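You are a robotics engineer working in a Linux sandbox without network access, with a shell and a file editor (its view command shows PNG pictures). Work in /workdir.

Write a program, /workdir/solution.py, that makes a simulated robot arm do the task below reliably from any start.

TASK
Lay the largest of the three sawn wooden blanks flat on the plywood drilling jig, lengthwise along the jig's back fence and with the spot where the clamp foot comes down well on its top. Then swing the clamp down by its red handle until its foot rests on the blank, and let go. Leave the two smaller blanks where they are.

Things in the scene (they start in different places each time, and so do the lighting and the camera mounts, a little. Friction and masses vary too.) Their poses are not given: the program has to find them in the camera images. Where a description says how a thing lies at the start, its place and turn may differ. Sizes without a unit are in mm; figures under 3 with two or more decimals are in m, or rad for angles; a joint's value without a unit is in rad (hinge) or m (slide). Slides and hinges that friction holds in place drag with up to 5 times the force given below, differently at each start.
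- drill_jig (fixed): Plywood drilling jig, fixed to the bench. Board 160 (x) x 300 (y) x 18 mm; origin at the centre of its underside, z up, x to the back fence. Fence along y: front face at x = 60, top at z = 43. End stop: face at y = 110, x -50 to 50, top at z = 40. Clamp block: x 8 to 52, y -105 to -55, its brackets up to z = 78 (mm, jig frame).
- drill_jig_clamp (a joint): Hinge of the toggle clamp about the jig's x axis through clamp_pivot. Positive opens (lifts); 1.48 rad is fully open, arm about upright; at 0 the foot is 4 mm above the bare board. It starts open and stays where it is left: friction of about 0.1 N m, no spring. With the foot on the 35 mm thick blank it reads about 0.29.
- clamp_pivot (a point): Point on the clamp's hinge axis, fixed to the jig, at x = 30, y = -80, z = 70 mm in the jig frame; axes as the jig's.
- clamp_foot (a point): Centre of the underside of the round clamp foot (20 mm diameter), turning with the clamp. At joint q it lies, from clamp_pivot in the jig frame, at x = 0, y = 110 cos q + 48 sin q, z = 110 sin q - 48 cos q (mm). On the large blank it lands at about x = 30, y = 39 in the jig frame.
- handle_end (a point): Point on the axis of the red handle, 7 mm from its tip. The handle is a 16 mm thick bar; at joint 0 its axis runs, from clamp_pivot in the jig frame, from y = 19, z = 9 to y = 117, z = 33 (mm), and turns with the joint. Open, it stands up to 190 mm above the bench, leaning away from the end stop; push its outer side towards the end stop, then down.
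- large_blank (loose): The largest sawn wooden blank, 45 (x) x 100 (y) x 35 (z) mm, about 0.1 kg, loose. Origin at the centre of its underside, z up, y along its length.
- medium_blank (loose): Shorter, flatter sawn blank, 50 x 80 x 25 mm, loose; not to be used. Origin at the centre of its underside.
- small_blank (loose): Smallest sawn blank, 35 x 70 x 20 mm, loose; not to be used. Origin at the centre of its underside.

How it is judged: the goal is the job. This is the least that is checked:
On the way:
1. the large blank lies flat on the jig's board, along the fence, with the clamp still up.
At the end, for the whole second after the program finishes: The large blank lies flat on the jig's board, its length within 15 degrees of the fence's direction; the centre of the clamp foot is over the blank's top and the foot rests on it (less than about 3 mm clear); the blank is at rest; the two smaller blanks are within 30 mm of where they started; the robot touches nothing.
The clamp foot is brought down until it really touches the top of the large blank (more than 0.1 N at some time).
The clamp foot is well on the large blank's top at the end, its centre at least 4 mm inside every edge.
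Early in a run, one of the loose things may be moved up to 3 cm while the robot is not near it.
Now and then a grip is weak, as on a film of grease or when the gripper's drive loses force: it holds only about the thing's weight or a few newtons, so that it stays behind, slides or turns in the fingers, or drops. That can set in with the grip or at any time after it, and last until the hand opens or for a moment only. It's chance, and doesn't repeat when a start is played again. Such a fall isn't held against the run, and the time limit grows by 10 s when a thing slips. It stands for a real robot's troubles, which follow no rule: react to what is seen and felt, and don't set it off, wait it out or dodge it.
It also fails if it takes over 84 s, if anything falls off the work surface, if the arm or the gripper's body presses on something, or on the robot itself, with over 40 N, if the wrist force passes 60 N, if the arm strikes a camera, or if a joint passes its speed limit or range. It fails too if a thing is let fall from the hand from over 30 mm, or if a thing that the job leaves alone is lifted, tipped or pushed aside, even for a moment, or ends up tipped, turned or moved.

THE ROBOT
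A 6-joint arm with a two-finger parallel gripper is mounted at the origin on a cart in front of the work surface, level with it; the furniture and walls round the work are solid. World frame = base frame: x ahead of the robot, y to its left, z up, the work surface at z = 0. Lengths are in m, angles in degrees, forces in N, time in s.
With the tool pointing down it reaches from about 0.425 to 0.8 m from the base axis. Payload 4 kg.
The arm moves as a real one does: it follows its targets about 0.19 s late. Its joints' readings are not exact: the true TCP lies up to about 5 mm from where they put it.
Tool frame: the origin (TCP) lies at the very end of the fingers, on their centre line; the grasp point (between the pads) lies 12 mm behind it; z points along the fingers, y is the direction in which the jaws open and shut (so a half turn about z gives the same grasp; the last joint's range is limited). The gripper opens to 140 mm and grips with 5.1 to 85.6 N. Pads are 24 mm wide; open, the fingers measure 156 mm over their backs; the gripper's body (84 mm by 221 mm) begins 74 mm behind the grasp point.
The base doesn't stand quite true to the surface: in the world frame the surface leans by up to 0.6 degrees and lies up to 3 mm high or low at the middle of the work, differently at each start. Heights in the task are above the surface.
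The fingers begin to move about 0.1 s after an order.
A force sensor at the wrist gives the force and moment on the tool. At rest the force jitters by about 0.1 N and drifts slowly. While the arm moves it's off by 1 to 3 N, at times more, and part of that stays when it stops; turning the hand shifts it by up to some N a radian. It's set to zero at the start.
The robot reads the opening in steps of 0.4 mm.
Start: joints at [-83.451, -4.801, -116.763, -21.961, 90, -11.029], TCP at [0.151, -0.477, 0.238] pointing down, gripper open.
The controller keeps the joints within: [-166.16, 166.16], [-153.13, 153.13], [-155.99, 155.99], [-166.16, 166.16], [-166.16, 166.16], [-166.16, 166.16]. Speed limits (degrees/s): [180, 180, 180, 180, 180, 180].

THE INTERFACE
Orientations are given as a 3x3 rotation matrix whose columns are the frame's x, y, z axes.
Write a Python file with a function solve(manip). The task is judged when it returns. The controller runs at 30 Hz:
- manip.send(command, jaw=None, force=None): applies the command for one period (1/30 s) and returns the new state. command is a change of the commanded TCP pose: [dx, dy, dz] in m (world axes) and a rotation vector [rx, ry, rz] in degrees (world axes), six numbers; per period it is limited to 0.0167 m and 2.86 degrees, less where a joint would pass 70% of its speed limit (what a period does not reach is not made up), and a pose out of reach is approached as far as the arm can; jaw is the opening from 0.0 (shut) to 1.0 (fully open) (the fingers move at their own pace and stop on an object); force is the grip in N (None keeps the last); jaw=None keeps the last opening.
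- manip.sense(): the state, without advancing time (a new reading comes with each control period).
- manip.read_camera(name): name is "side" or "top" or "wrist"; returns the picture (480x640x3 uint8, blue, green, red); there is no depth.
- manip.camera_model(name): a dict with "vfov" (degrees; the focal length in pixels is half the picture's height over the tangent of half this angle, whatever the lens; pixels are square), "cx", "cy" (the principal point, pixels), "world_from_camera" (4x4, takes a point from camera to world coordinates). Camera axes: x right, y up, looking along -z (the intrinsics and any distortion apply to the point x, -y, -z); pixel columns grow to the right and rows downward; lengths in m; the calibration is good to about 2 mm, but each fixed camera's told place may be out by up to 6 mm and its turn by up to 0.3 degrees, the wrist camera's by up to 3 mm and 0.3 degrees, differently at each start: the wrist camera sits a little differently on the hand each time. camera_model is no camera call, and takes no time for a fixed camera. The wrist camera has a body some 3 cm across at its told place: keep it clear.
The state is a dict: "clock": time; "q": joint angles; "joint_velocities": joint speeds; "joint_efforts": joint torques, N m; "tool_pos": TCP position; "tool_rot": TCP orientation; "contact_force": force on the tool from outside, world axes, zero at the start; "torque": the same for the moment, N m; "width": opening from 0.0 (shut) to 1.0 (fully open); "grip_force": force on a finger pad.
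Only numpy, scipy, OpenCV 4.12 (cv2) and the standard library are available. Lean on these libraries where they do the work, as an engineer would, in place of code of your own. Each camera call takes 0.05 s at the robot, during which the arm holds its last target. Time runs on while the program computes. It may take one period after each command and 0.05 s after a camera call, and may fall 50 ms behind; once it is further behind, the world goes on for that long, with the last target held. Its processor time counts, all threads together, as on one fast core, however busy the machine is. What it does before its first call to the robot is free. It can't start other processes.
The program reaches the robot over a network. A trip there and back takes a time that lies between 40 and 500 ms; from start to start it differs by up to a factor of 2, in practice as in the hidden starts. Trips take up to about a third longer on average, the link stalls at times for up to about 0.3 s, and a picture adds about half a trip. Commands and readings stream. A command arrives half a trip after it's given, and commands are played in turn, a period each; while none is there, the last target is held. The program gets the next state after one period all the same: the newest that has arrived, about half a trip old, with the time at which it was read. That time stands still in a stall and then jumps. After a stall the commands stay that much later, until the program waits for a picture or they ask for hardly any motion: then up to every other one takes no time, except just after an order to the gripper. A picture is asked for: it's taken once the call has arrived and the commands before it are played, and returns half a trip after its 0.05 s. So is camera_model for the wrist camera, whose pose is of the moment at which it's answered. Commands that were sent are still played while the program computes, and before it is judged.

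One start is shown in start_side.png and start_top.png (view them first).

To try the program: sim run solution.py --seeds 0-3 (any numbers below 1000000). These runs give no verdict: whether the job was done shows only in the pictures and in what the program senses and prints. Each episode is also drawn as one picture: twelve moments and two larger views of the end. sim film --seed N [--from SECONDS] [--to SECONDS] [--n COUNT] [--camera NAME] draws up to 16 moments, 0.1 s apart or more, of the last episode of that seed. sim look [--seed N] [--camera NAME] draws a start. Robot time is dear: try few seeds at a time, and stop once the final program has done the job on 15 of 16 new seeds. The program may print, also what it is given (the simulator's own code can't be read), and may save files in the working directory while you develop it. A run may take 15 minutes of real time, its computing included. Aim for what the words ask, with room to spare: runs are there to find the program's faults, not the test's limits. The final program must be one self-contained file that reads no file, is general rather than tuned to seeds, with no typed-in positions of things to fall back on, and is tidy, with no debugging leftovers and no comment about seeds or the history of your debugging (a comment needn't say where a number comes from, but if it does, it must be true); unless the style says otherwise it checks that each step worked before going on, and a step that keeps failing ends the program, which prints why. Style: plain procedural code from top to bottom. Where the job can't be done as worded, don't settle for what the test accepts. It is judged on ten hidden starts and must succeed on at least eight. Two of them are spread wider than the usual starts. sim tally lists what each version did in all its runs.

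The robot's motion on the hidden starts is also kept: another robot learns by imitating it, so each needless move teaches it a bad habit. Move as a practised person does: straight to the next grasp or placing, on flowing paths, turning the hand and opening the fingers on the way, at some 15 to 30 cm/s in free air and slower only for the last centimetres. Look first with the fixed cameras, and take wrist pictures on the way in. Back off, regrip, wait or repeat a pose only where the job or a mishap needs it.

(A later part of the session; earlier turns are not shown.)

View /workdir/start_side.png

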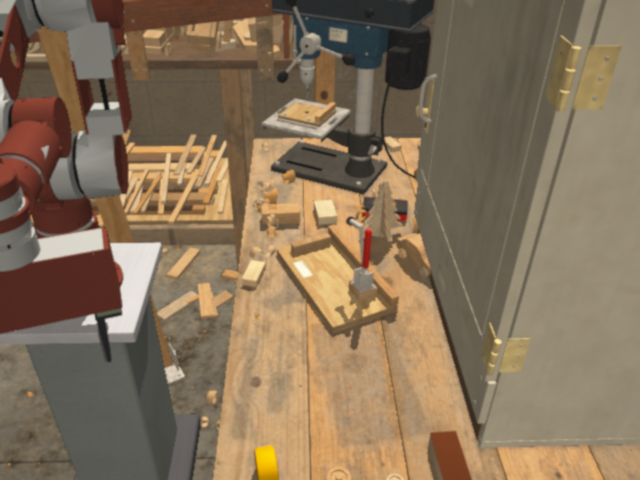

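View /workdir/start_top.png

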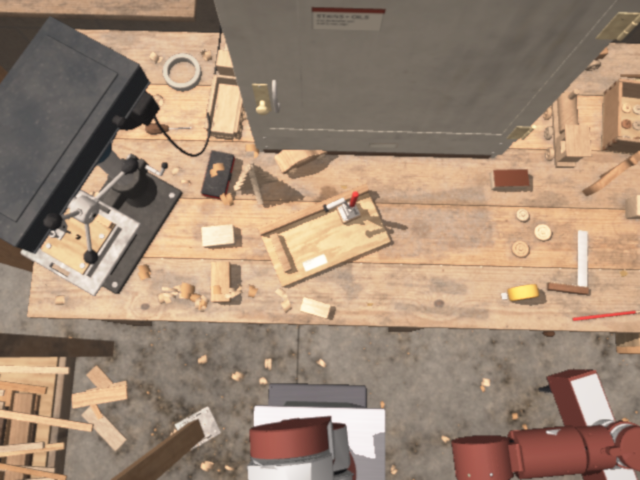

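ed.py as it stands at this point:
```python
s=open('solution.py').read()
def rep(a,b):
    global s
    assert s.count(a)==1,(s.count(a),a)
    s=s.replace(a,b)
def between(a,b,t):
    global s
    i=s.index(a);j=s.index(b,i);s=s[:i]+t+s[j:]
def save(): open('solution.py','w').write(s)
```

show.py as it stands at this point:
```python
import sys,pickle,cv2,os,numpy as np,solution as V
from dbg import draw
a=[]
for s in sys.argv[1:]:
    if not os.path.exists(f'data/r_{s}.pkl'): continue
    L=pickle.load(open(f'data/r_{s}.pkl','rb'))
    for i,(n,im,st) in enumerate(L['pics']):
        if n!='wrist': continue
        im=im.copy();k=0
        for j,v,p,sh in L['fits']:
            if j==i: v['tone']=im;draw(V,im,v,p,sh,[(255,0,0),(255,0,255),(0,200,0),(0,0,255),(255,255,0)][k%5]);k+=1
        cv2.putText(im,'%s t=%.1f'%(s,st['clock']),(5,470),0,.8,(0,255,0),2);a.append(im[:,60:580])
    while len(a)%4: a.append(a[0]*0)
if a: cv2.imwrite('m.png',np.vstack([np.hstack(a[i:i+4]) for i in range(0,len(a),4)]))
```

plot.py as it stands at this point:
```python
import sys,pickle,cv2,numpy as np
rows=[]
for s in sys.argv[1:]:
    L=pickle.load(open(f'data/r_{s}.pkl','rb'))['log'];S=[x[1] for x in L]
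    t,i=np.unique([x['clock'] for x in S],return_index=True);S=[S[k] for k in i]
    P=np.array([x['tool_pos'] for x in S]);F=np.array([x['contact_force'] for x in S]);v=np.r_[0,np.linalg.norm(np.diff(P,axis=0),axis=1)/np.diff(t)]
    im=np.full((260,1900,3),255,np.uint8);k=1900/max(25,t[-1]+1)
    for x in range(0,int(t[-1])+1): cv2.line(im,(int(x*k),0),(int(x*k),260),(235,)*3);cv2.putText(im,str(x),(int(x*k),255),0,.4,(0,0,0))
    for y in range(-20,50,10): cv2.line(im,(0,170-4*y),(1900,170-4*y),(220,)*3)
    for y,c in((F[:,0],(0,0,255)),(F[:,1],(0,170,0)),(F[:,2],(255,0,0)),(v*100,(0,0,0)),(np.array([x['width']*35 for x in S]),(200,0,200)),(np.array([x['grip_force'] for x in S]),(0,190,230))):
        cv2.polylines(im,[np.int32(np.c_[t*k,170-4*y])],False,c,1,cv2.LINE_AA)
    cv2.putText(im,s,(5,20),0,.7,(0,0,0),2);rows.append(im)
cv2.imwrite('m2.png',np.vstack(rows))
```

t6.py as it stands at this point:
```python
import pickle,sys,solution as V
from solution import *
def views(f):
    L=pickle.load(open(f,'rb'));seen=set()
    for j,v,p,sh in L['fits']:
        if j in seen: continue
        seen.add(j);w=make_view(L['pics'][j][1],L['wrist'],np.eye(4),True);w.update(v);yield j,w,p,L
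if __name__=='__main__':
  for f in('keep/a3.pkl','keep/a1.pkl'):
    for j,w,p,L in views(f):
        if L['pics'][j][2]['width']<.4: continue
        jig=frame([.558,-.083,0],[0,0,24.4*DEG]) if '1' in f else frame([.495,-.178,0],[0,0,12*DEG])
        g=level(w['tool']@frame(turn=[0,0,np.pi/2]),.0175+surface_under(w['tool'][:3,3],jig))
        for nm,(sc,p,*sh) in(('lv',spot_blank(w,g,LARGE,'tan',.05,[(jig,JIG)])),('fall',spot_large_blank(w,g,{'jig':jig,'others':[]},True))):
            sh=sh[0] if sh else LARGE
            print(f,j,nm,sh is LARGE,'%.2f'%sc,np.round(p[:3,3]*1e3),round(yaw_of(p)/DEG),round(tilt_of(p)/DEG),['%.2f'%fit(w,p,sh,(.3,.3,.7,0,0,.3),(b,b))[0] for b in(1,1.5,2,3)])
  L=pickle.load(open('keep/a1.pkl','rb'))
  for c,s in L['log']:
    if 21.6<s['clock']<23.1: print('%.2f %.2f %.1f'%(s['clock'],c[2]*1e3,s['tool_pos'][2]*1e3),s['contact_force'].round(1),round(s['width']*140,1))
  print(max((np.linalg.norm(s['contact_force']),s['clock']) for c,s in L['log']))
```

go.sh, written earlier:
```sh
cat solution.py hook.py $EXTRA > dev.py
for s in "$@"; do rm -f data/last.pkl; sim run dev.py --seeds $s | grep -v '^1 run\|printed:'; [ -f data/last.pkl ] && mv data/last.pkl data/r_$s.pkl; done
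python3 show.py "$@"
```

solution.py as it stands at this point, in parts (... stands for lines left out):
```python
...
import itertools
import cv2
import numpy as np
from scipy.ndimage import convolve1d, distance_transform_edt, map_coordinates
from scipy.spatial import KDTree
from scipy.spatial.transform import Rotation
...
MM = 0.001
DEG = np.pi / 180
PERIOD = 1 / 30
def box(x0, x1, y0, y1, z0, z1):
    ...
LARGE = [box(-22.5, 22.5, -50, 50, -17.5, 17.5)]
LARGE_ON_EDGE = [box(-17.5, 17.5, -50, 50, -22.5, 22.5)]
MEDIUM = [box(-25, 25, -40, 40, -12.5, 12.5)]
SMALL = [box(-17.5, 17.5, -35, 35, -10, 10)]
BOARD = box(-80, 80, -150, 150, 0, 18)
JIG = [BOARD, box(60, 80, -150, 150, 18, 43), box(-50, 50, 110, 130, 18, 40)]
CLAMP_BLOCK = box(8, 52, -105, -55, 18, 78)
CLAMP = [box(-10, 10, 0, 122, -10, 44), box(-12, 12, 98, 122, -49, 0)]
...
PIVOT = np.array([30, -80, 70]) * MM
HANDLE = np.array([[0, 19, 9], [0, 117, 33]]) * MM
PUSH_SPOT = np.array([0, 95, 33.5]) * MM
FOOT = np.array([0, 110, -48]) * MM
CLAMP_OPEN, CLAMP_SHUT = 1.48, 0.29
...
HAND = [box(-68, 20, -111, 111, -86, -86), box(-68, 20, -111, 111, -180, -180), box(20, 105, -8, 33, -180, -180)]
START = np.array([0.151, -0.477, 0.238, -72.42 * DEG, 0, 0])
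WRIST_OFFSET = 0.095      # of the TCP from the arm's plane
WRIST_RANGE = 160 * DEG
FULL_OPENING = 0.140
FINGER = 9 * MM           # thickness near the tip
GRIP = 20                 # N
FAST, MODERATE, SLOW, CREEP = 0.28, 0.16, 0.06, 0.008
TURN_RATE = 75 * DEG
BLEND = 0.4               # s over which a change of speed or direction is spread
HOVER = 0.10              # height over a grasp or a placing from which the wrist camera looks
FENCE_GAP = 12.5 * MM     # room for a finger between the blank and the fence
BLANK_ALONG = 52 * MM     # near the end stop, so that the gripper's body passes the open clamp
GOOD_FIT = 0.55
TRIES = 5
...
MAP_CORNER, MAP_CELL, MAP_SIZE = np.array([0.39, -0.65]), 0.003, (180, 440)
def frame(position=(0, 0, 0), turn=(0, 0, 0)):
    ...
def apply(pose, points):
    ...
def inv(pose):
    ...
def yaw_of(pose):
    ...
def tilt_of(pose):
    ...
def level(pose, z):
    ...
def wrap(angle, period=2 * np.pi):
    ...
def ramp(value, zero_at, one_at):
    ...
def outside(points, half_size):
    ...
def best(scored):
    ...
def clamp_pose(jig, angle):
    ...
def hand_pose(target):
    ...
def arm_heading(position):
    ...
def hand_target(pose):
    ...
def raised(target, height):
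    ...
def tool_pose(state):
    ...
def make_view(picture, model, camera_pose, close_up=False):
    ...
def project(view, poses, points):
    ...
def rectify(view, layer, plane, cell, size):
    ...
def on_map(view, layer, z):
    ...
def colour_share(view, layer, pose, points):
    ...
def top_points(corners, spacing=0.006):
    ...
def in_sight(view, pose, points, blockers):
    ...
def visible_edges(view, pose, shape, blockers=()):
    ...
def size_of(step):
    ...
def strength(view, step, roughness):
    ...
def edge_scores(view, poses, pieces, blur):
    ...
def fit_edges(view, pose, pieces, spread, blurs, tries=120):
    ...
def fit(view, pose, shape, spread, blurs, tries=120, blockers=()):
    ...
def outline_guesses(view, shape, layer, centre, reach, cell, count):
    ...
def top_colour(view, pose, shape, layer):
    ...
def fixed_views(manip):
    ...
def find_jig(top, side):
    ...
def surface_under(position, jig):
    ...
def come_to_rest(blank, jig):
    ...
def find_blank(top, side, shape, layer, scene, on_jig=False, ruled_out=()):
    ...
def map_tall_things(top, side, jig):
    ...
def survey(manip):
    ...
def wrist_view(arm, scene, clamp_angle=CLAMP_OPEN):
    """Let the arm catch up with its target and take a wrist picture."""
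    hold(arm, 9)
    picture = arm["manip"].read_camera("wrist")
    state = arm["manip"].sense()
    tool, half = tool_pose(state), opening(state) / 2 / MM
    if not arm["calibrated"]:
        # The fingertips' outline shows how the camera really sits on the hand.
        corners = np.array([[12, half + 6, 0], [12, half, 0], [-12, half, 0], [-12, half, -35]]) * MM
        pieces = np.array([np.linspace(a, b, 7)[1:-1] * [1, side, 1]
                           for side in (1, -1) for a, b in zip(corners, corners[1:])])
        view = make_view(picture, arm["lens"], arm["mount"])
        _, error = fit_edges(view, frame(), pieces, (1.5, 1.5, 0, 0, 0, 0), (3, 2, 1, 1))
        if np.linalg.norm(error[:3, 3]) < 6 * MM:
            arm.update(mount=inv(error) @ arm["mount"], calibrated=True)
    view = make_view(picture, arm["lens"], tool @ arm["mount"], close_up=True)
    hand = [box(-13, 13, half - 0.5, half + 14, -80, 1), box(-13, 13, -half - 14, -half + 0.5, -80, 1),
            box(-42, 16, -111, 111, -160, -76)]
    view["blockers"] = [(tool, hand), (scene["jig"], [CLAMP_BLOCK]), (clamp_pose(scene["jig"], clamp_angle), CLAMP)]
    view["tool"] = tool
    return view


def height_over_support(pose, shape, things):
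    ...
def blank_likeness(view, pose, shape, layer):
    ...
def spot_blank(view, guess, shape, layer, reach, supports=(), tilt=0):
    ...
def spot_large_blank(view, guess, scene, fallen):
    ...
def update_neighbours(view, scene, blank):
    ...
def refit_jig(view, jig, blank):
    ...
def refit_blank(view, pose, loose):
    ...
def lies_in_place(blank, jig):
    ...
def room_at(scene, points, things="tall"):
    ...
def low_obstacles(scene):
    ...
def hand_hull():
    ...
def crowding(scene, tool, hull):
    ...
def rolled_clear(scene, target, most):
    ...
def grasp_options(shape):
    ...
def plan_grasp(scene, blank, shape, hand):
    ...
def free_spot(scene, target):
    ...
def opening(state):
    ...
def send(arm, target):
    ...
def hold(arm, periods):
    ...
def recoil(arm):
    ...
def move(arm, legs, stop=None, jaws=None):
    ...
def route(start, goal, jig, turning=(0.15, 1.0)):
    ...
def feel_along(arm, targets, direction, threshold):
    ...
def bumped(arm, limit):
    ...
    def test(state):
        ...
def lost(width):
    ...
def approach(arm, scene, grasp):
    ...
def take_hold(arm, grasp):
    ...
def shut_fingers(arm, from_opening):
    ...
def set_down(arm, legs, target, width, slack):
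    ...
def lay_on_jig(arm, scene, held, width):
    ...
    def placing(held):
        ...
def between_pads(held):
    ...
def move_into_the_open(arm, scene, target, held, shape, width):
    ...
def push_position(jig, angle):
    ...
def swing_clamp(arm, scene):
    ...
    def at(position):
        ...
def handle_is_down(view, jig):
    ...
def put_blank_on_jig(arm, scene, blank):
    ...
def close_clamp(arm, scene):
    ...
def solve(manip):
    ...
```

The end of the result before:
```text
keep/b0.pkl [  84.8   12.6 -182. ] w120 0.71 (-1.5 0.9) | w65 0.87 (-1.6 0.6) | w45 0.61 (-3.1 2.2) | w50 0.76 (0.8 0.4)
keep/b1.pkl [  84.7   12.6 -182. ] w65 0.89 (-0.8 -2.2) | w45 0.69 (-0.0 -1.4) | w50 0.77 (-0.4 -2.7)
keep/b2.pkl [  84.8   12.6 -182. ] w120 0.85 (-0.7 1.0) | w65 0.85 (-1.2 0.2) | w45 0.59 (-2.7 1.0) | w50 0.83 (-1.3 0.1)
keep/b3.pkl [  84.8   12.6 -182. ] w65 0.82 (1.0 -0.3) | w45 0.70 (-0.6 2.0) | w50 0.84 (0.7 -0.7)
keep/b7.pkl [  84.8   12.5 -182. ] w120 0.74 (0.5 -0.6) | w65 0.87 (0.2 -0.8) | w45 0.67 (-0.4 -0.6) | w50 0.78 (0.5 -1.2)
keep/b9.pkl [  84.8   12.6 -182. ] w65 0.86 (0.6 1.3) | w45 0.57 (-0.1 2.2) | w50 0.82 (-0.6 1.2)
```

```bash
cd /workdir; python3 - <<'E'
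from ed import *
rep('''        _, error = fit_edges(view, frame(), pieces, (1.5, 1.5, 0, 0, 0, 0), (3, 2, 1, 1))
        if np''','''        score, error = fit_edges(view, frame(), pieces, (1.5, 1.5, 0, 0, 0, 0), (3, 3, 2, 2))
        if score > 0.65 and np''')
save()
E
mkf(){ cat > fault.py <<E
_S={'n':0,'t':None}
def _FAULT(s,k):
    if _S['t'] is None and s['grip_force']>10: _S['t']=s['clock']
    p=s['tool_pos']
    if _S['n']==0 and _S['t'] and ($1): _S['n']=1; print('FAULT at',s['clock'],p); return {'jaw':.36,'force':20}
    if 0<_S['n']<5:
        _S['n']+=1
        if _S['n']==5: return {'jaw':0.,'force':20}
    return k
E
}
declare -f mkf > mkf.sh
mkf "s['clock']>_S['t']+.3"; EXTRA=fault.py bash go.sh 4
mkf "p[1]<.10"; EXTRA=fault.py bash go.sh 5
mkf "len(_L['pics'])>3 and p[2]<.115"; EXTRA=fault.py bash go.sh 6
python3 show.py 4 5 6; python3 plot.py 4 5 6
```

View /workdir/m.png

```text
seed 4: ran (24.12 s, 1.34 s of it while the program computed)
  peaks (forces smoothed over 0.04 s; joint_speed as a share of its limit): {'wrist_N': 13.89, 'joint_speed': 0.38}
      1.3 survey jig (494.4 -206.8 0.0 yaw -5.2 tilt 0.0) blank (486.2 51.9 17.5 yaw 151.6 tilt 0.0) others ['(604.2 269.6 12.5 yaw 4.5 tilt 0.0)', '(439.0 349.4 10.0 yaw 173.6 tilt 0.0)']
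      1.3 plan_grasp off [ 0.  0. -5.] yaw 62 lean 8 open 65 direct True risk 0.00
      4.9 fit_edges calib 0.87 (1.5 0.5 0.0 yaw 0.0 tilt 0.0)
      5.0 spot_blank tan 0.77 (508.1 42.4 15.2 yaw 149.6 tilt 0.0)
      5.0 plan_grasp off [ 0.  0. -5.] yaw 60 lean 8 open 65 direct True risk 0.00
    FAULT at 7.1417 [0.50868609 0.0426731  0.01150307]
    The large blank slipped or does not lie in place; fetching it again.
      7.8 plan_grasp off [ 0.  0. -5.] yaw 60 lean 8 open 65 direct True risk 0.00
      9.2 spot_blank tan 0.74 (503.7 41.4 13.7 yaw 148.9 tilt 0.0)
      9.4 spot_blank tan 0.72 (504.4 42.2 16.6 yaw 148.7 tilt 1.0)
      9.6 spot_blank tan 0.51 (507.8 39.2 9.7 yaw 148.1 tilt 0.0)
      9.6 plan_grasp off [-0.  0. -5.] yaw 59 lean 8 open 65 direct True risk 0.00
     13.5 refit_blank 0.80 rel (-0.7 -0.1 0.9 yaw 1.3 tilt 0.0)
     13.6 refit_jig (499.3 -209.4 -1.0 yaw -4.8 tilt 0.0) 0.79
     16.2 feel_along True after 5.7 mm (cmd 5.7)
     16.9 refit_blank 0.83 rel (-1.3 0.6 -0.7 yaw 0.8 tilt 0.0)
     16.9 lies_in_place True (27.0 51.6 34.8 yaw -179.2 tilt 0.0)
     21.4 feel_along True after 3.9 mm (cmd 3.7)
     22.7 lies_in_place True (26.5 55.4 34.8 yaw -179.5 tilt 0.0)
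    Done: the large blank is clamped along the fence.
seed 4 drawn, picture: /workdir/pics/film_27_4.png
seed 5: ran (39.68 s, 2.03 s of it while the program computed)
  peaks (forces smoothed over 0.04 s; joint_speed as a share of its limit): {'wrist_N': 56.16, 'joint_speed': 0.67}
      2.2 survey jig (613.5 -178.8 0.0 yaw 1.8 tilt 0.0) blank (526.3 221.9 17.5 yaw 23.9 tilt 0.0) others ['(422.5 162.1 12.5 yaw 167.8 tilt 0.0)', '(598.4 239.6 10.0 yaw 19.2 tilt 0.0)']
      2.2 plan_grasp off [-0.  0. -5.] yaw 114 lean 8 open 65 direct True risk 0.00
      6.7 fit_edges calib 0.89 (2.9 0.8 0.0 yaw 0.0 tilt 0.0)
      6.8 spot_blank tan 0.72 (525.2 220.6 12.3 yaw 23.8 tilt 0.0)
      6.8 spot_blank pale 0.72 (418.3 162.6 8.8 yaw 167.2 tilt 0.0)
      6.9 spot_blank pale 0.72 (596.4 238.9 4.2 yaw 18.8 tilt 0.0)
      6.9 plan_grasp off [-0.  0. -5.] yaw 114 lean 8 open 65 direct True risk 0.00
    FAULT at 10.5 [0.56395783 0.09872008 0.11720711]
    The large blank slipped or does not lie in place; fetching it again.
     11.8 plan_grasp off [ 0.  0. 10.] yaw 92 lean 8 open 65 direct False risk 0.01
     13.2 spot_blank tan 0.74 (612.7 -106.8 30.5 yaw 89.5 tilt 0.0)
     13.4 spot_blank tan 0.74 (618.3 -99.1 53.5 yaw 90.2 tilt 15.0)
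     13.5 spot_blank tan 0.62 (611.4 -99.9 39.5 yaw 89.7 tilt 0.0)
     13.6 refit_jig (613.5 -174.6 -6.7 yaw 1.3 tilt 0.0) 0.81
     13.6 lies_in_place False (0.8 67.9 37.2 yaw 88.1 tilt 0.0)
     13.6 plan_grasp off [  0. -12.  -4.] yaw -1 lean -15 open 55 direct False risk 0.24
    The large blank cannot go onto the jig as it lies; moving it into the open first.
     20.8 feel_along True after 9.3 mm (cmd 9.2)
     20.9 plan_grasp off [-0.  0. -5.] yaw -1 lean 8 open 65 direct True risk 0.00
     23.0 spot_blank tan 0.67 (552.2 72.8 10.6 yaw 90.2 tilt 0.0)
     23.0 plan_grasp off [ 0.  0. -5.] yaw 0 lean 8 open 65 direct True risk 0.00
     28.0 refit_blank 0.87 rel (-1.0 -2.0 0.1 yaw 0.3 tilt 0.0)
     28.1 refit_jig (613.7 -174.7 -5.7 yaw 1.5 tilt 0.0) 0.78
     29.7 feel_along True after 2.1 mm (cmd 1.9)
     30.5 refit_blank 0.87 rel (-1.2 0.8 -2.2 yaw 0.1 tilt 0.0)
     30.5 lies_in_place True (28.7 49.2 33.3 yaw -179.8 tilt 0.0)
    The clamp's foot is not down on the blank; swinging it again.
     32.9 refit_jig (614.1 -175.0 -5.2 yaw 1.4 tilt 0.0) 0.76
     36.6 feel_along True after 5.3 mm (cmd 5.2)
     38.2 lies_in_place True (29.0 51.7 32.7 yaw 179.8 tilt 0.0)
    Done: the large blank is clamped along the fence.
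seed 5 drawn, picture: /workdir/pics/film_28_5.png
seed 6: ran (20.34 s, 1.23 s of it while the program computed)
  peaks (forces smoothed over 0.04 s; joint_speed as a share of its limit): {'wrist_N': 40.15, 'joint_speed': 0.59}
      1.6 survey jig (467.3 -182.8 0.0 yaw 5.7 tilt 0.0) blank (463.8 203.7 17.5 yaw 113.9 tilt 0.0) others ['(567.3 266.8 12.5 yaw 9.0 tilt 0.0)', '(459.6 81.5 10.0 yaw 15.7 tilt 0.0)']
      1.6 plan_grasp off [-0.  0. -5.] yaw 24 lean 8 open 65 direct True risk 0.00
      5.6 fit_edges calib 0.80 (-0.5 0.7 0.0 yaw 0.0 tilt 0.0)
      5.7 spot_blank tan 0.66 (485.9 202.8 16.1 yaw 112.4 tilt 0.0)
      5.8 spot_blank pale 0.74 (564.4 268.3 13.5 yaw 8.9 tilt 0.0)
      5.8 spot_blank pale 0.74 (454.1 83.7 11.7 yaw 16.4 tilt 0.0)
      5.8 plan_grasp off [-0.  0. -5.] yaw 22 lean 8 open 65 direct True risk 0.00
     10.3 refit_blank 0.80 rel (0.0 0.9 -0.1 yaw 0.2 tilt 0.0)
     10.4 refit_jig (462.6 -179.0 2.5 yaw 4.7 tilt 0.0) 0.77
    FAULT at 11.1583 [ 0.48630015 -0.12658996  0.11233288]
     11.9 feel_along True after -11.5 mm (cmd -11.8)
     12.7 refit_blank 0.72 rel (-0.8 4.1 -1.7 yaw 0.1 tilt 0.0)
     12.7 lies_in_place True (30.1 45.6 33.8 yaw -179.9 tilt 0.0)
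     17.6 feel_along True after 6.7 mm (cmd 6.6)
     19.0 lies_in_place True (30.8 47.2 33.8 yaw -179.4 tilt 0.0)
    Done: the large blank is clamped along the fence.
seed 6 drawn, picture: /workdir/pics/film_29_6.png
```

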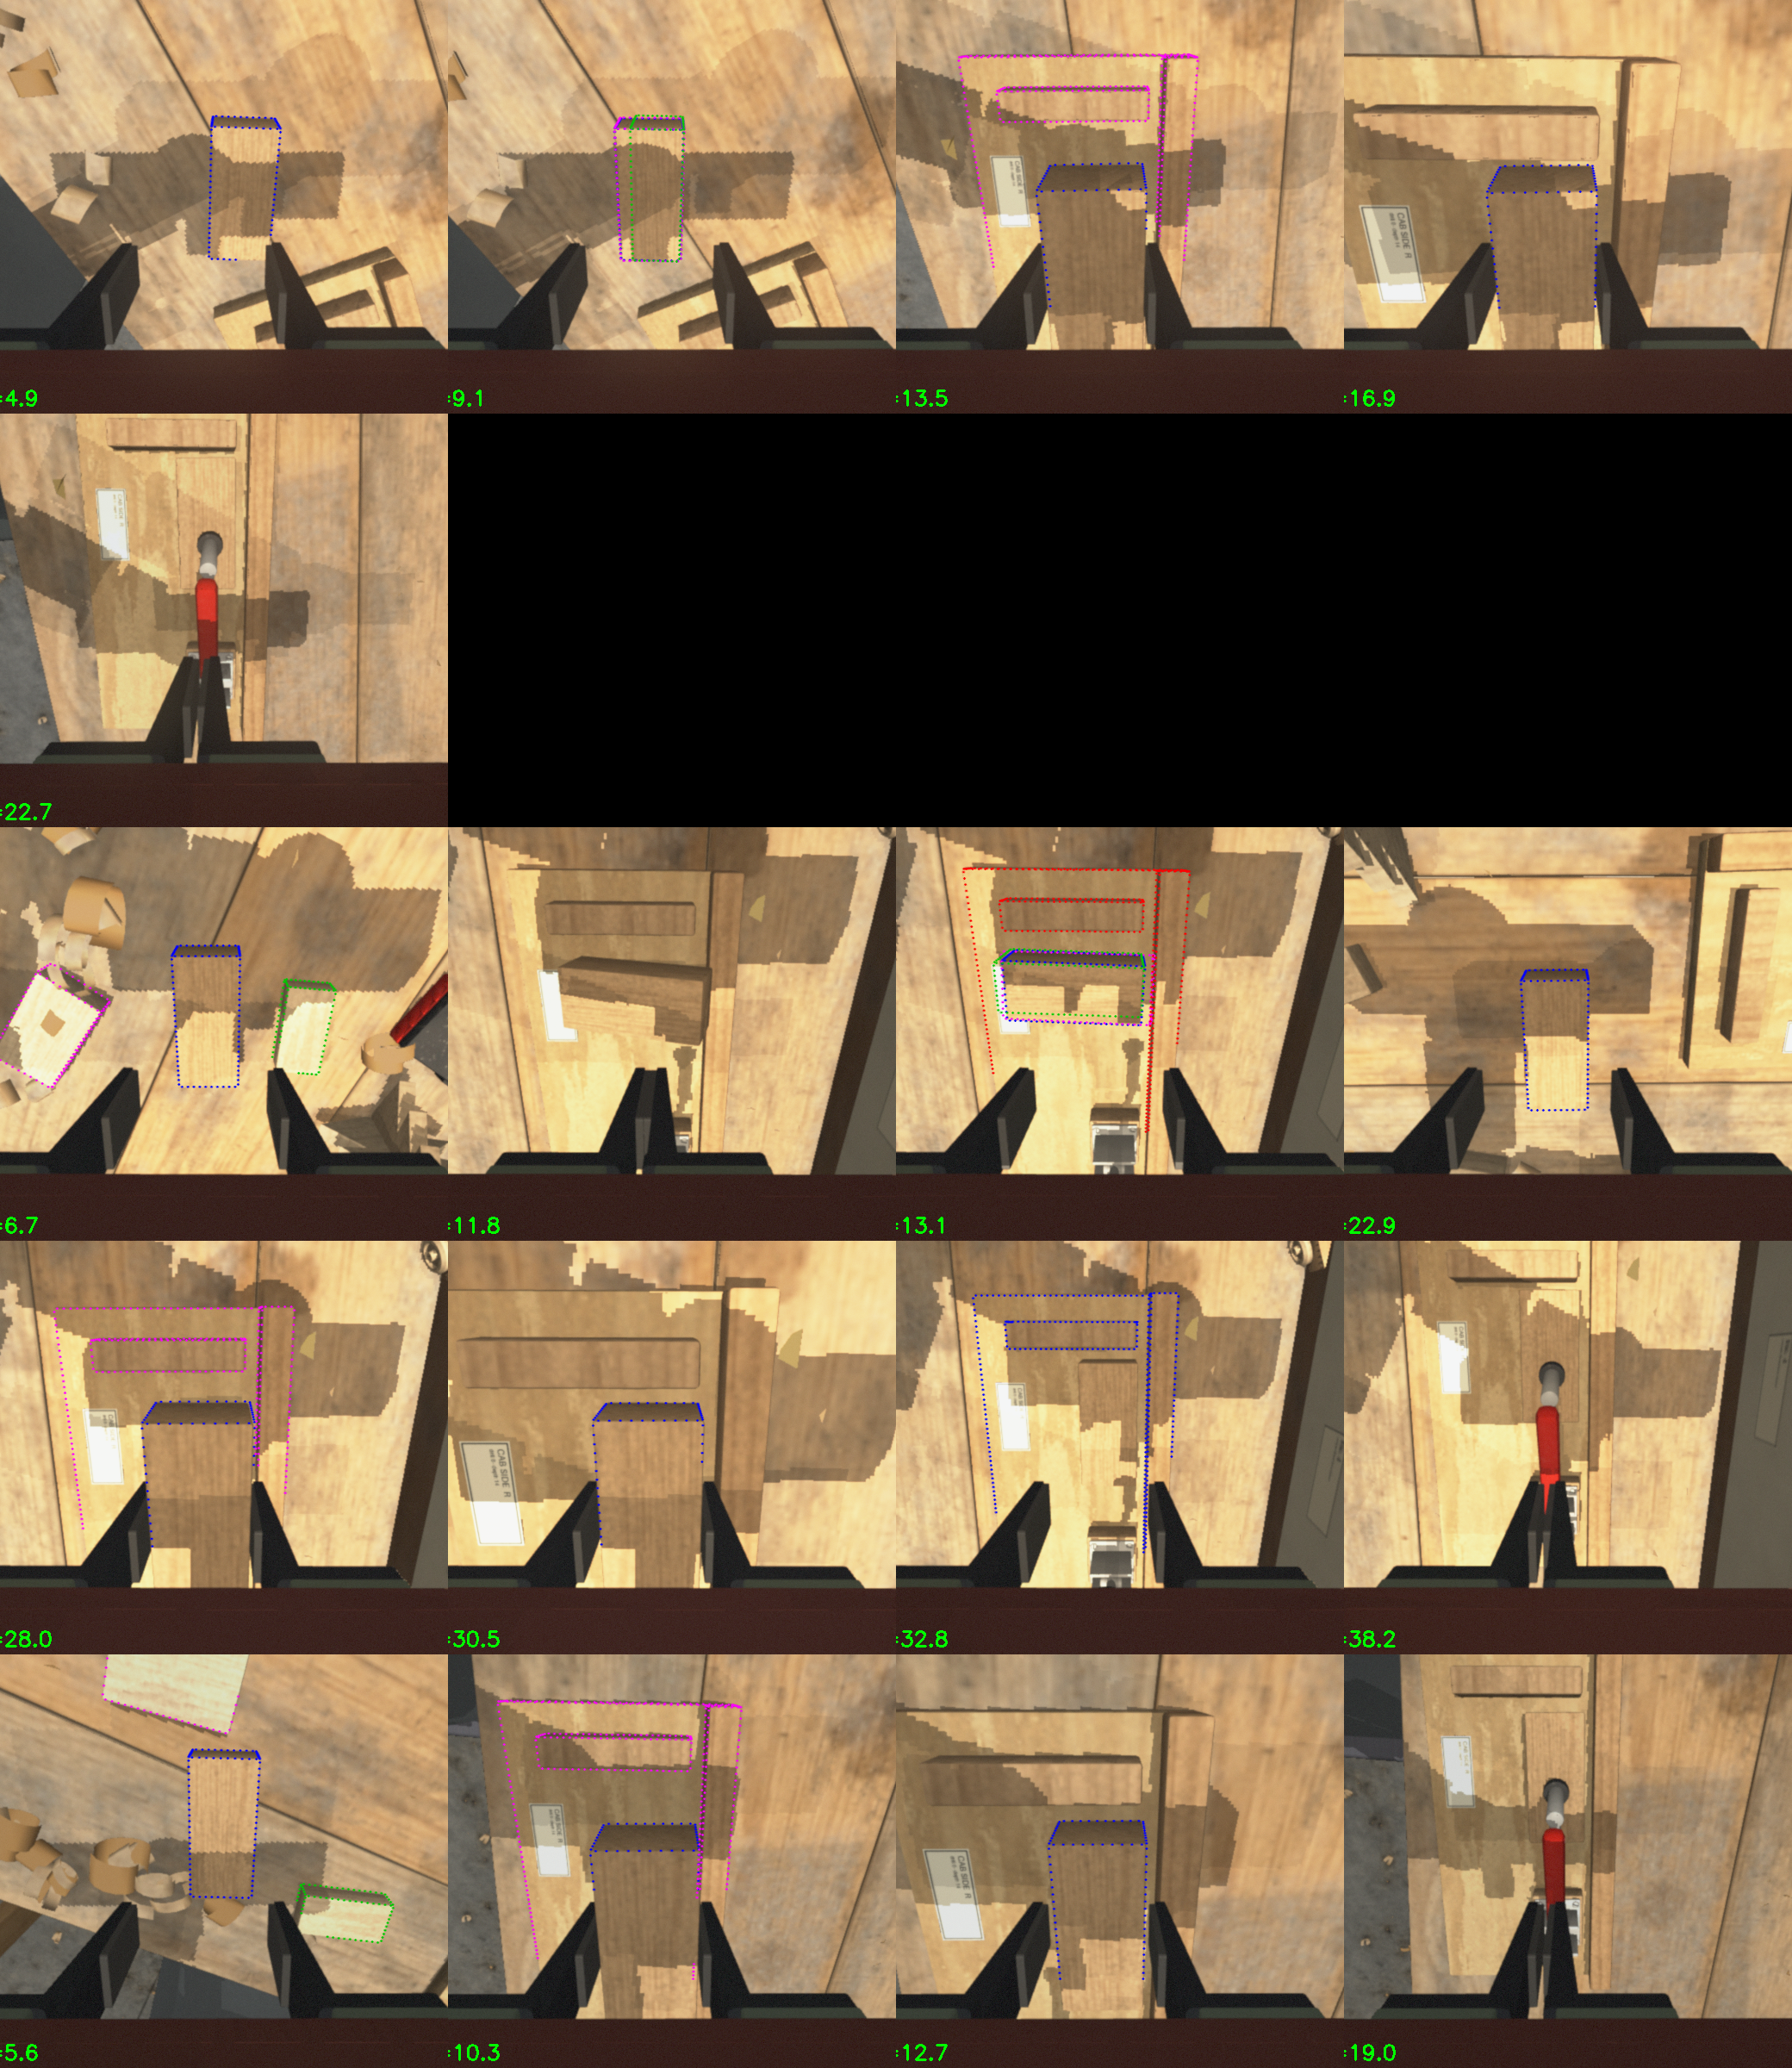

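View /workdir/m2.png

```bash
cd /workdir; for s in 4 5 6; do cp data/r_$s.pkl keep/f$s.pkl; done; cat > t10.py <<'E'
from t6 import *
for f,jig,W in(('keep/f5.pkl',frame([.6137,-.1747,-.0057],[0,0,1.5*DEG]),[(28.8,29.5),(31.1,31.7)]),('keep/f6.pkl',frame([.4626,-.179,.0025],[0,0,4.7*DEG]),[(11.4,12.1)])):
  L=pickle.load(open(f,'rb'))
  for c,s in L['log']:
    if any(a<s['clock']<b for a,b in W): print('%.2f'%s['clock'],np.round(apply(inv(jig),s['tool_pos'])*1e3,1),(s['tool_rot'][:,2]@jig[:3,:3]).round(2),(s['contact_force']@jig[:3,:3]).round(1),(s['torque']@jig[:3,:3]).round(2),round(s['grip_force']),round(s['width']*140))
E
python3 t10.py; sim film --seed 5 --from 28.9 --to 31.6 --n 8 --camera side
```

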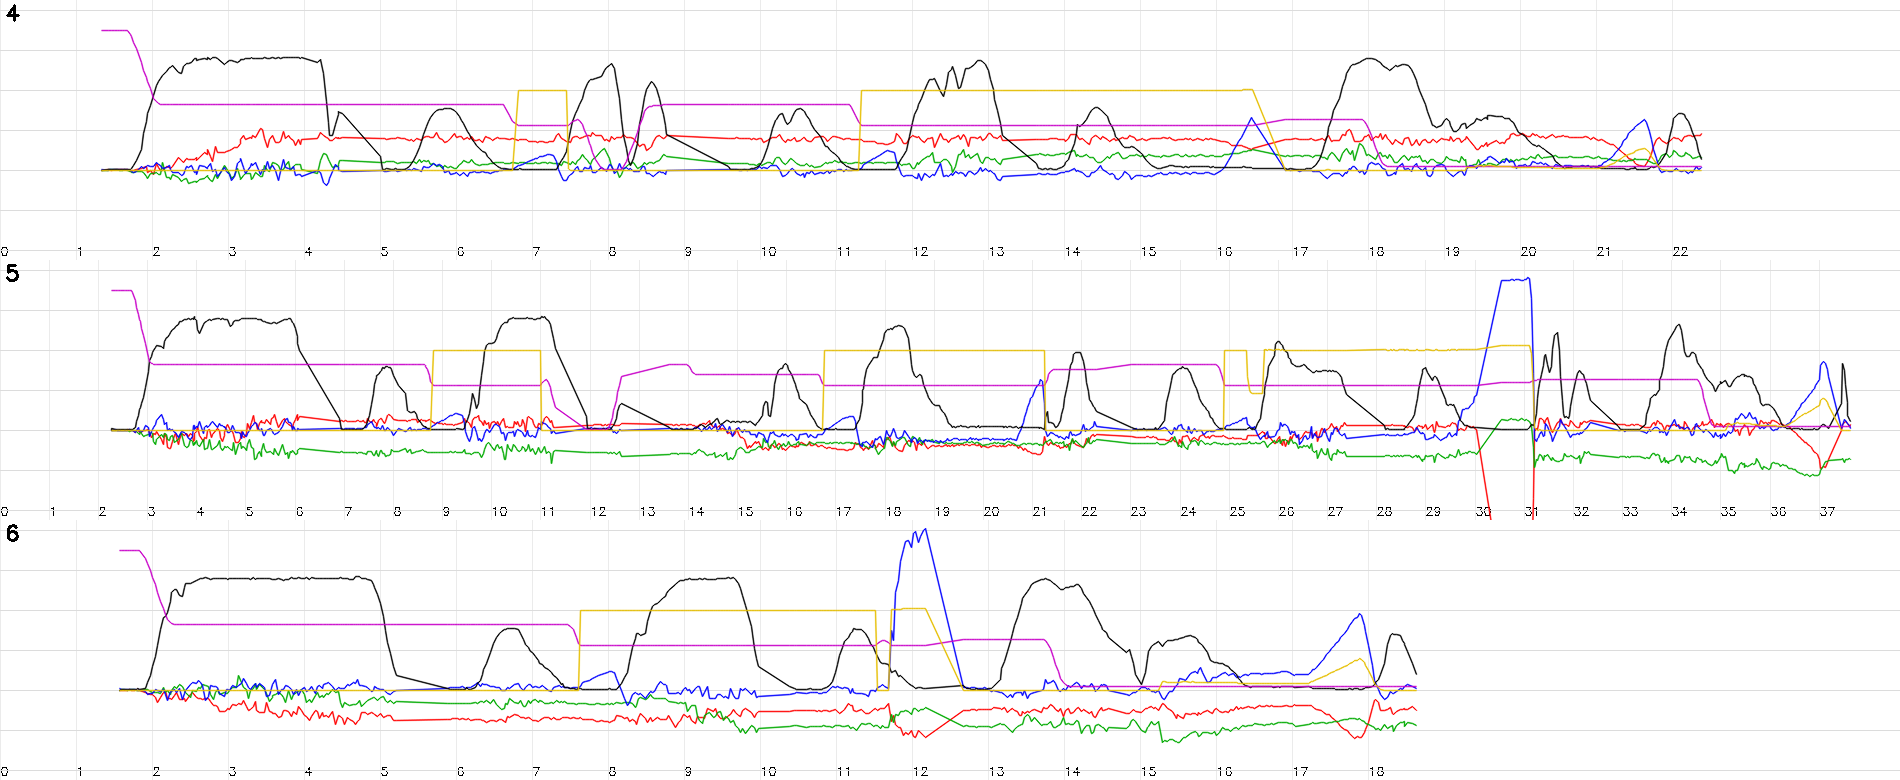

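```text
28.81 [ 26.8  52.4 111.9] [ 0.   -0.04 -1.  ] [-0.  -6.4  0.5] [-0.32 -0.05  0.25] 20 45
28.82 [ 26.8  52.3 110.5] [ 0.   -0.04 -1.  ] [ 0.7 -6.9  0.3] [-0.32 -0.05  0.25] 20 45
28.86 [ 26.9  52.2 107.2] [ 0.   -0.04 -1.  ] [ 0.9 -6.4 -0. ] [-0.3  -0.06  0.24] 20 45
28.89 [ 26.8  52.1 103.1] [ 0.   -0.04 -1.  ] [ 0.6 -7.1 -0.8] [-0.31 -0.05  0.24] 20 45
28.93 [26.5 52.  98.4] [ 0.   -0.03 -1.  ] [ 0.7 -7.8 -0.9] [-0.31 -0.05  0.25] 20 45
28.93 [26.4 51.9 97.1] [ 0.   -0.03 -1.  ] [ 0.1 -7.4 -0.6] [-0.31 -0.04  0.24] 20 45
28.93 [26.4 51.9 97.1] [ 0.   -0.03 -1.  ] [ 0.1 -7.4 -0.6] [-0.31 -0.04  0.24] 20 45
28.97 [26.  51.8 92. ] [ 0.   -0.03 -1.  ] [ 0.6 -7.4 -1. ] [-0.31 -0.06  0.24] 20 45
29.00 [25.5 51.8 86.8] [-0.   -0.03 -1.  ] [ 1.2 -6.3 -2.4] [-0.3  -0.04  0.24] 20 45
29.03 [25.1 51.8 82.1] [-0.   -0.03 -1.  ] [-0.1 -6.5 -2.4] [-0.31  0.01  0.25] 20 45
29.12 [25.7 51.3 70.7] [-0.   -0.03 -1.  ] [ 1.2 -6.5 -2. ] [-0.29 -0.08  0.24] 20 45
29.16 [25.8 51.2 66.4] [-0.   -0.03 -1.  ] [-0.1 -6.6 -1.8] [-0.33 -0.07  0.26] 20 45
29.18 [25.7 51.1 64.1] [-0.   -0.03 -1.  ] [-0.9 -8.2 -1.2] [-0.33 -0.07  0.25] 20 45
29.19 [25.6 51.1 61.9] [-0.   -0.03 -1.  ] [ 0.3 -7.1 -1.5] [-0.32 -0.06  0.25] 20 45
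29.23 [25.4 51.2 57.6] [-0.   -0.03 -1.  ] [ 2.  -6.1 -1.6] [-0.3  -0.05  0.24] 20 45
29.26 [25.1 51.2 53.6] [-0.   -0.03 -1.  ] [ 0.6 -5.9 -2.2] [-0.3  -0.03  0.25] 20 45
29.29 [24.9 51.3 50. ] [-0.   -0.03 -1.  ] [ 0.6 -6.4 -2.6] [-0.3  -0.04  0.24] 20 45
29.39 [25.4 51.1 42.5] [-0.   -0.03 -1.  ] [ 0.5 -7.1 -1.8] [-0.31 -0.05  0.24] 20 45
29.43 [25.6 51.1 40.4] [-0.   -0.03 -1.  ] [ 0.7 -6.9 -1.8] [-0.31 -0.06  0.25] 20 45
29.45 [25.6 51.  38.9] [-0.   -0.03 -1.  ] [ 0.9 -6.8 -0.9] [-0.3  -0.07  0.25] 20 45
29.48 [25.6 51.1 36.8] [-0.   -0.03 -1.  ] [ 0.7 -6.1 -0.7] [-0.32 -0.05  0.25] 20 45
31.11 [27.4 49.4 25.2] [ 0.   -0.04 -1.  ] [-39.    3.1  38. ] [1.47 7.34 0.23] 21 48
31.14 [26.9 49.4 25.3] [ 0.   -0.04 -1.  ] [-35.6   2.   32.9] [1.17 6.73 0.2 ] 19 48
31.18 [26.5 49.5 25.5] [-0.   -0.04 -1.  ] [-17.2  -4.   14.2] [0.14 3.48 0.19] 10 49
31.22 [26.1 49.6 25.8] [-0.   -0.04 -1.  ] [-0.5 -9.5 -2.1] [-0.63  0.29  0.2 ] 1 50
31.25 [25.7 50.4 26.9] [-0.   -0.03 -1.  ] [ 0.3 -7.5 -2.8] [-0.34 -0.    0.25] 0 50
31.27 [25.7 50.8 28.8] [-0.   -0.03 -1.  ] [ 0.  -7.5 -2.1] [-0.3   0.02  0.24] 0 50
31.28 [25.8 51.  29.6] [-0.   -0.03 -1.  ] [ 1.3 -7.  -1.8] [-0.28 -0.03  0.25] 0 50
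31.32 [26.3 51.3 33.5] [-0.   -0.03 -1.  ] [ 2.7 -6.3 -1.1] [-0.25 -0.03  0.25] 0 50
31.35 [26.4 51.2 38.1] [-0.   -0.03 -1.  ] [ 2.8 -6.4 -0.3] [-0.25 -0.07  0.24] 0 50
31.38 [26.5 50.7 43.5] [-0.   -0.03 -1.  ] [ 2.3 -7.7 -1.5] [-0.31 -0.05  0.25] 0 50
31.41 [26.8 50.3 48.1] [-0.   -0.03 -1.  ] [ 1.4 -6.5 -1.3] [-0.34  0.    0.24] 0 50
31.44 [27.7 50.1 54.3] [ 0.   -0.03 -1.  ] [ 2.2 -6.7  1.7] [-0.38 -0.1   0.25] 0 50
31.48 [28.1 50.4 59.7] [ 0.   -0.03 -1.  ] [ 2.8 -6.2  0.8] [-0.32 -0.15  0.25] 0 50
31.51 [27.4 50.9 64.4] [-0.   -0.03 -1.  ] [ 1.2 -6.8 -0.5] [-0.29 -0.07  0.26] 0 50
31.55 [26.3 51.2 71. ] [-0.   -0.03 -1.  ] [-0.3 -7.7 -1.6] [-0.29 -0.    0.24] 0 50
31.58 [26.  51.1 77.6] [-0.   -0.03 -1.  ] [-0.9 -6.8 -2.9] [-0.3   0.01  0.26] 0 50
31.62 [26.6 50.6 85.5] [-0.   -0.03 -1.  ] [ 0.2 -7.6 -1.7] [-0.28 -0.    0.24] 0 50
31.68 [28.6 49.1 99.6] [ 0.   -0.03 -1.  ] [ 1.8 -7.9  0.2] [-0.33 -0.06  0.24] 0 50
11.43 [25.5 52.8 71.3] [-0.   -0.14 -0.99] [-6.6 -7.9 -1.6] [ 0.05  0.16 -0.4 ] 20 45
11.46 [25.3 52.9 67.4] [-0.   -0.14 -0.99] [-6.3 -7.9 -0. ] [ 0.05  0.15 -0.38] 20 45
11.49 [25.2 53.  63.8] [-0.   -0.14 -0.99] [-5.7 -8.8 -0.2] [ 0.04  0.16 -0.4 ] 20 45
11.52 [25.2 53.  61.5] [-0.   -0.14 -0.99] [-5.4 -8.4 -0.4] [ 0.04  0.15 -0.39] 20 45
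11.55 [25.2 53.  58.8] [-0.   -0.14 -0.99] [-5.8 -8.5  0.7] [-0.01  0.17 -0.4 ] 0 47
11.58 [25.5 52.8 56.5] [-0.   -0.14 -0.99] [-5.3 -9.3  0.8] [-0.02  0.14 -0.39] 0 48
11.61 [25.7 52.8 54.8] [ 0.   -0.14 -0.99] [-5.4 -8.4  1.3] [-0.02  0.13 -0.38] 0 49
11.64 [25.8 52.7 52.7] [ 0.   -0.14 -0.99] [-5.4 -9.   0.9] [-0.03  0.13 -0.4 ] 0 50
11.69 [25.7 52.8 49.4] [ 0.   -0.14 -0.99] [-4.2 -9.1  0.3] [-0.02  0.14 -0.39] 0 48
11.72 [26.1 52.5 48. ] [ 0.   -0.14 -0.99] [-8.4 -5.6 15. ] [ 0.13  0.88 -0.48] 20 44
11.75 [27.1 52.  48. ] [ 0.01 -0.14 -0.99] [-7.1 -7.5 12.3] [-0.04  0.92 -0.48] 20 44
11.78 [28.4 51.2 47.9] [ 0.01 -0.15 -0.99] [-9.  -5.3 24.5] [ 0.05  1.2  -0.54] 20 44
11.82 [29.4 50.6 47.7] [ 0.01 -0.15 -0.99] [-9.9 -5.5 27.3] [-0.02  1.28 -0.56] 20 44
11.85 [30.5 50.1 47.6] [ 0.02 -0.15 -0.99] [-9.9 -4.7 32.2] [-0.02  1.38 -0.59] 20 44
11.88 [31.3 49.7 47.4] [ 0.02 -0.15 -0.99] [-11.7  -4.4  35. ] [-0.04  1.32 -0.62] 20 44
11.92 [32.  49.3 47.3] [ 0.02 -0.15 -0.99] [-11.   -4.2  37.1] [-0.08  1.34 -0.61] 20 44
11.95 [32.5 49.1 47.1] [ 0.02 -0.15 -0.99] [-11.6  -4.5  37.4] [-0.12  1.29 -0.65] 20 44
11.99 [32.9 48.9 46.9] [ 0.02 -0.15 -0.99] [-10.6  -5.3  35.5] [-0.28  1.02 -0.63] 20 44
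12.03 [33.1 48.8 46.8] [ 0.02 -0.15 -0.99] [-11.9  -3.6  39.2] [-0.14  1.36 -0.65] 20 45
12.05 [33.2 48.7 46.8] [ 0.02 -0.15 -0.99] [-12.3  -3.6  39.7] [-0.15  1.44 -0.64] 20 45
12.08 [33.2 48.7 46.6] [ 0.02 -0.15 -0.99] [-10.6  -4.6  36.9] [-0.29  1.09 -0.67] 20 45
picture: /workdir/pics/part_2_5.png
```

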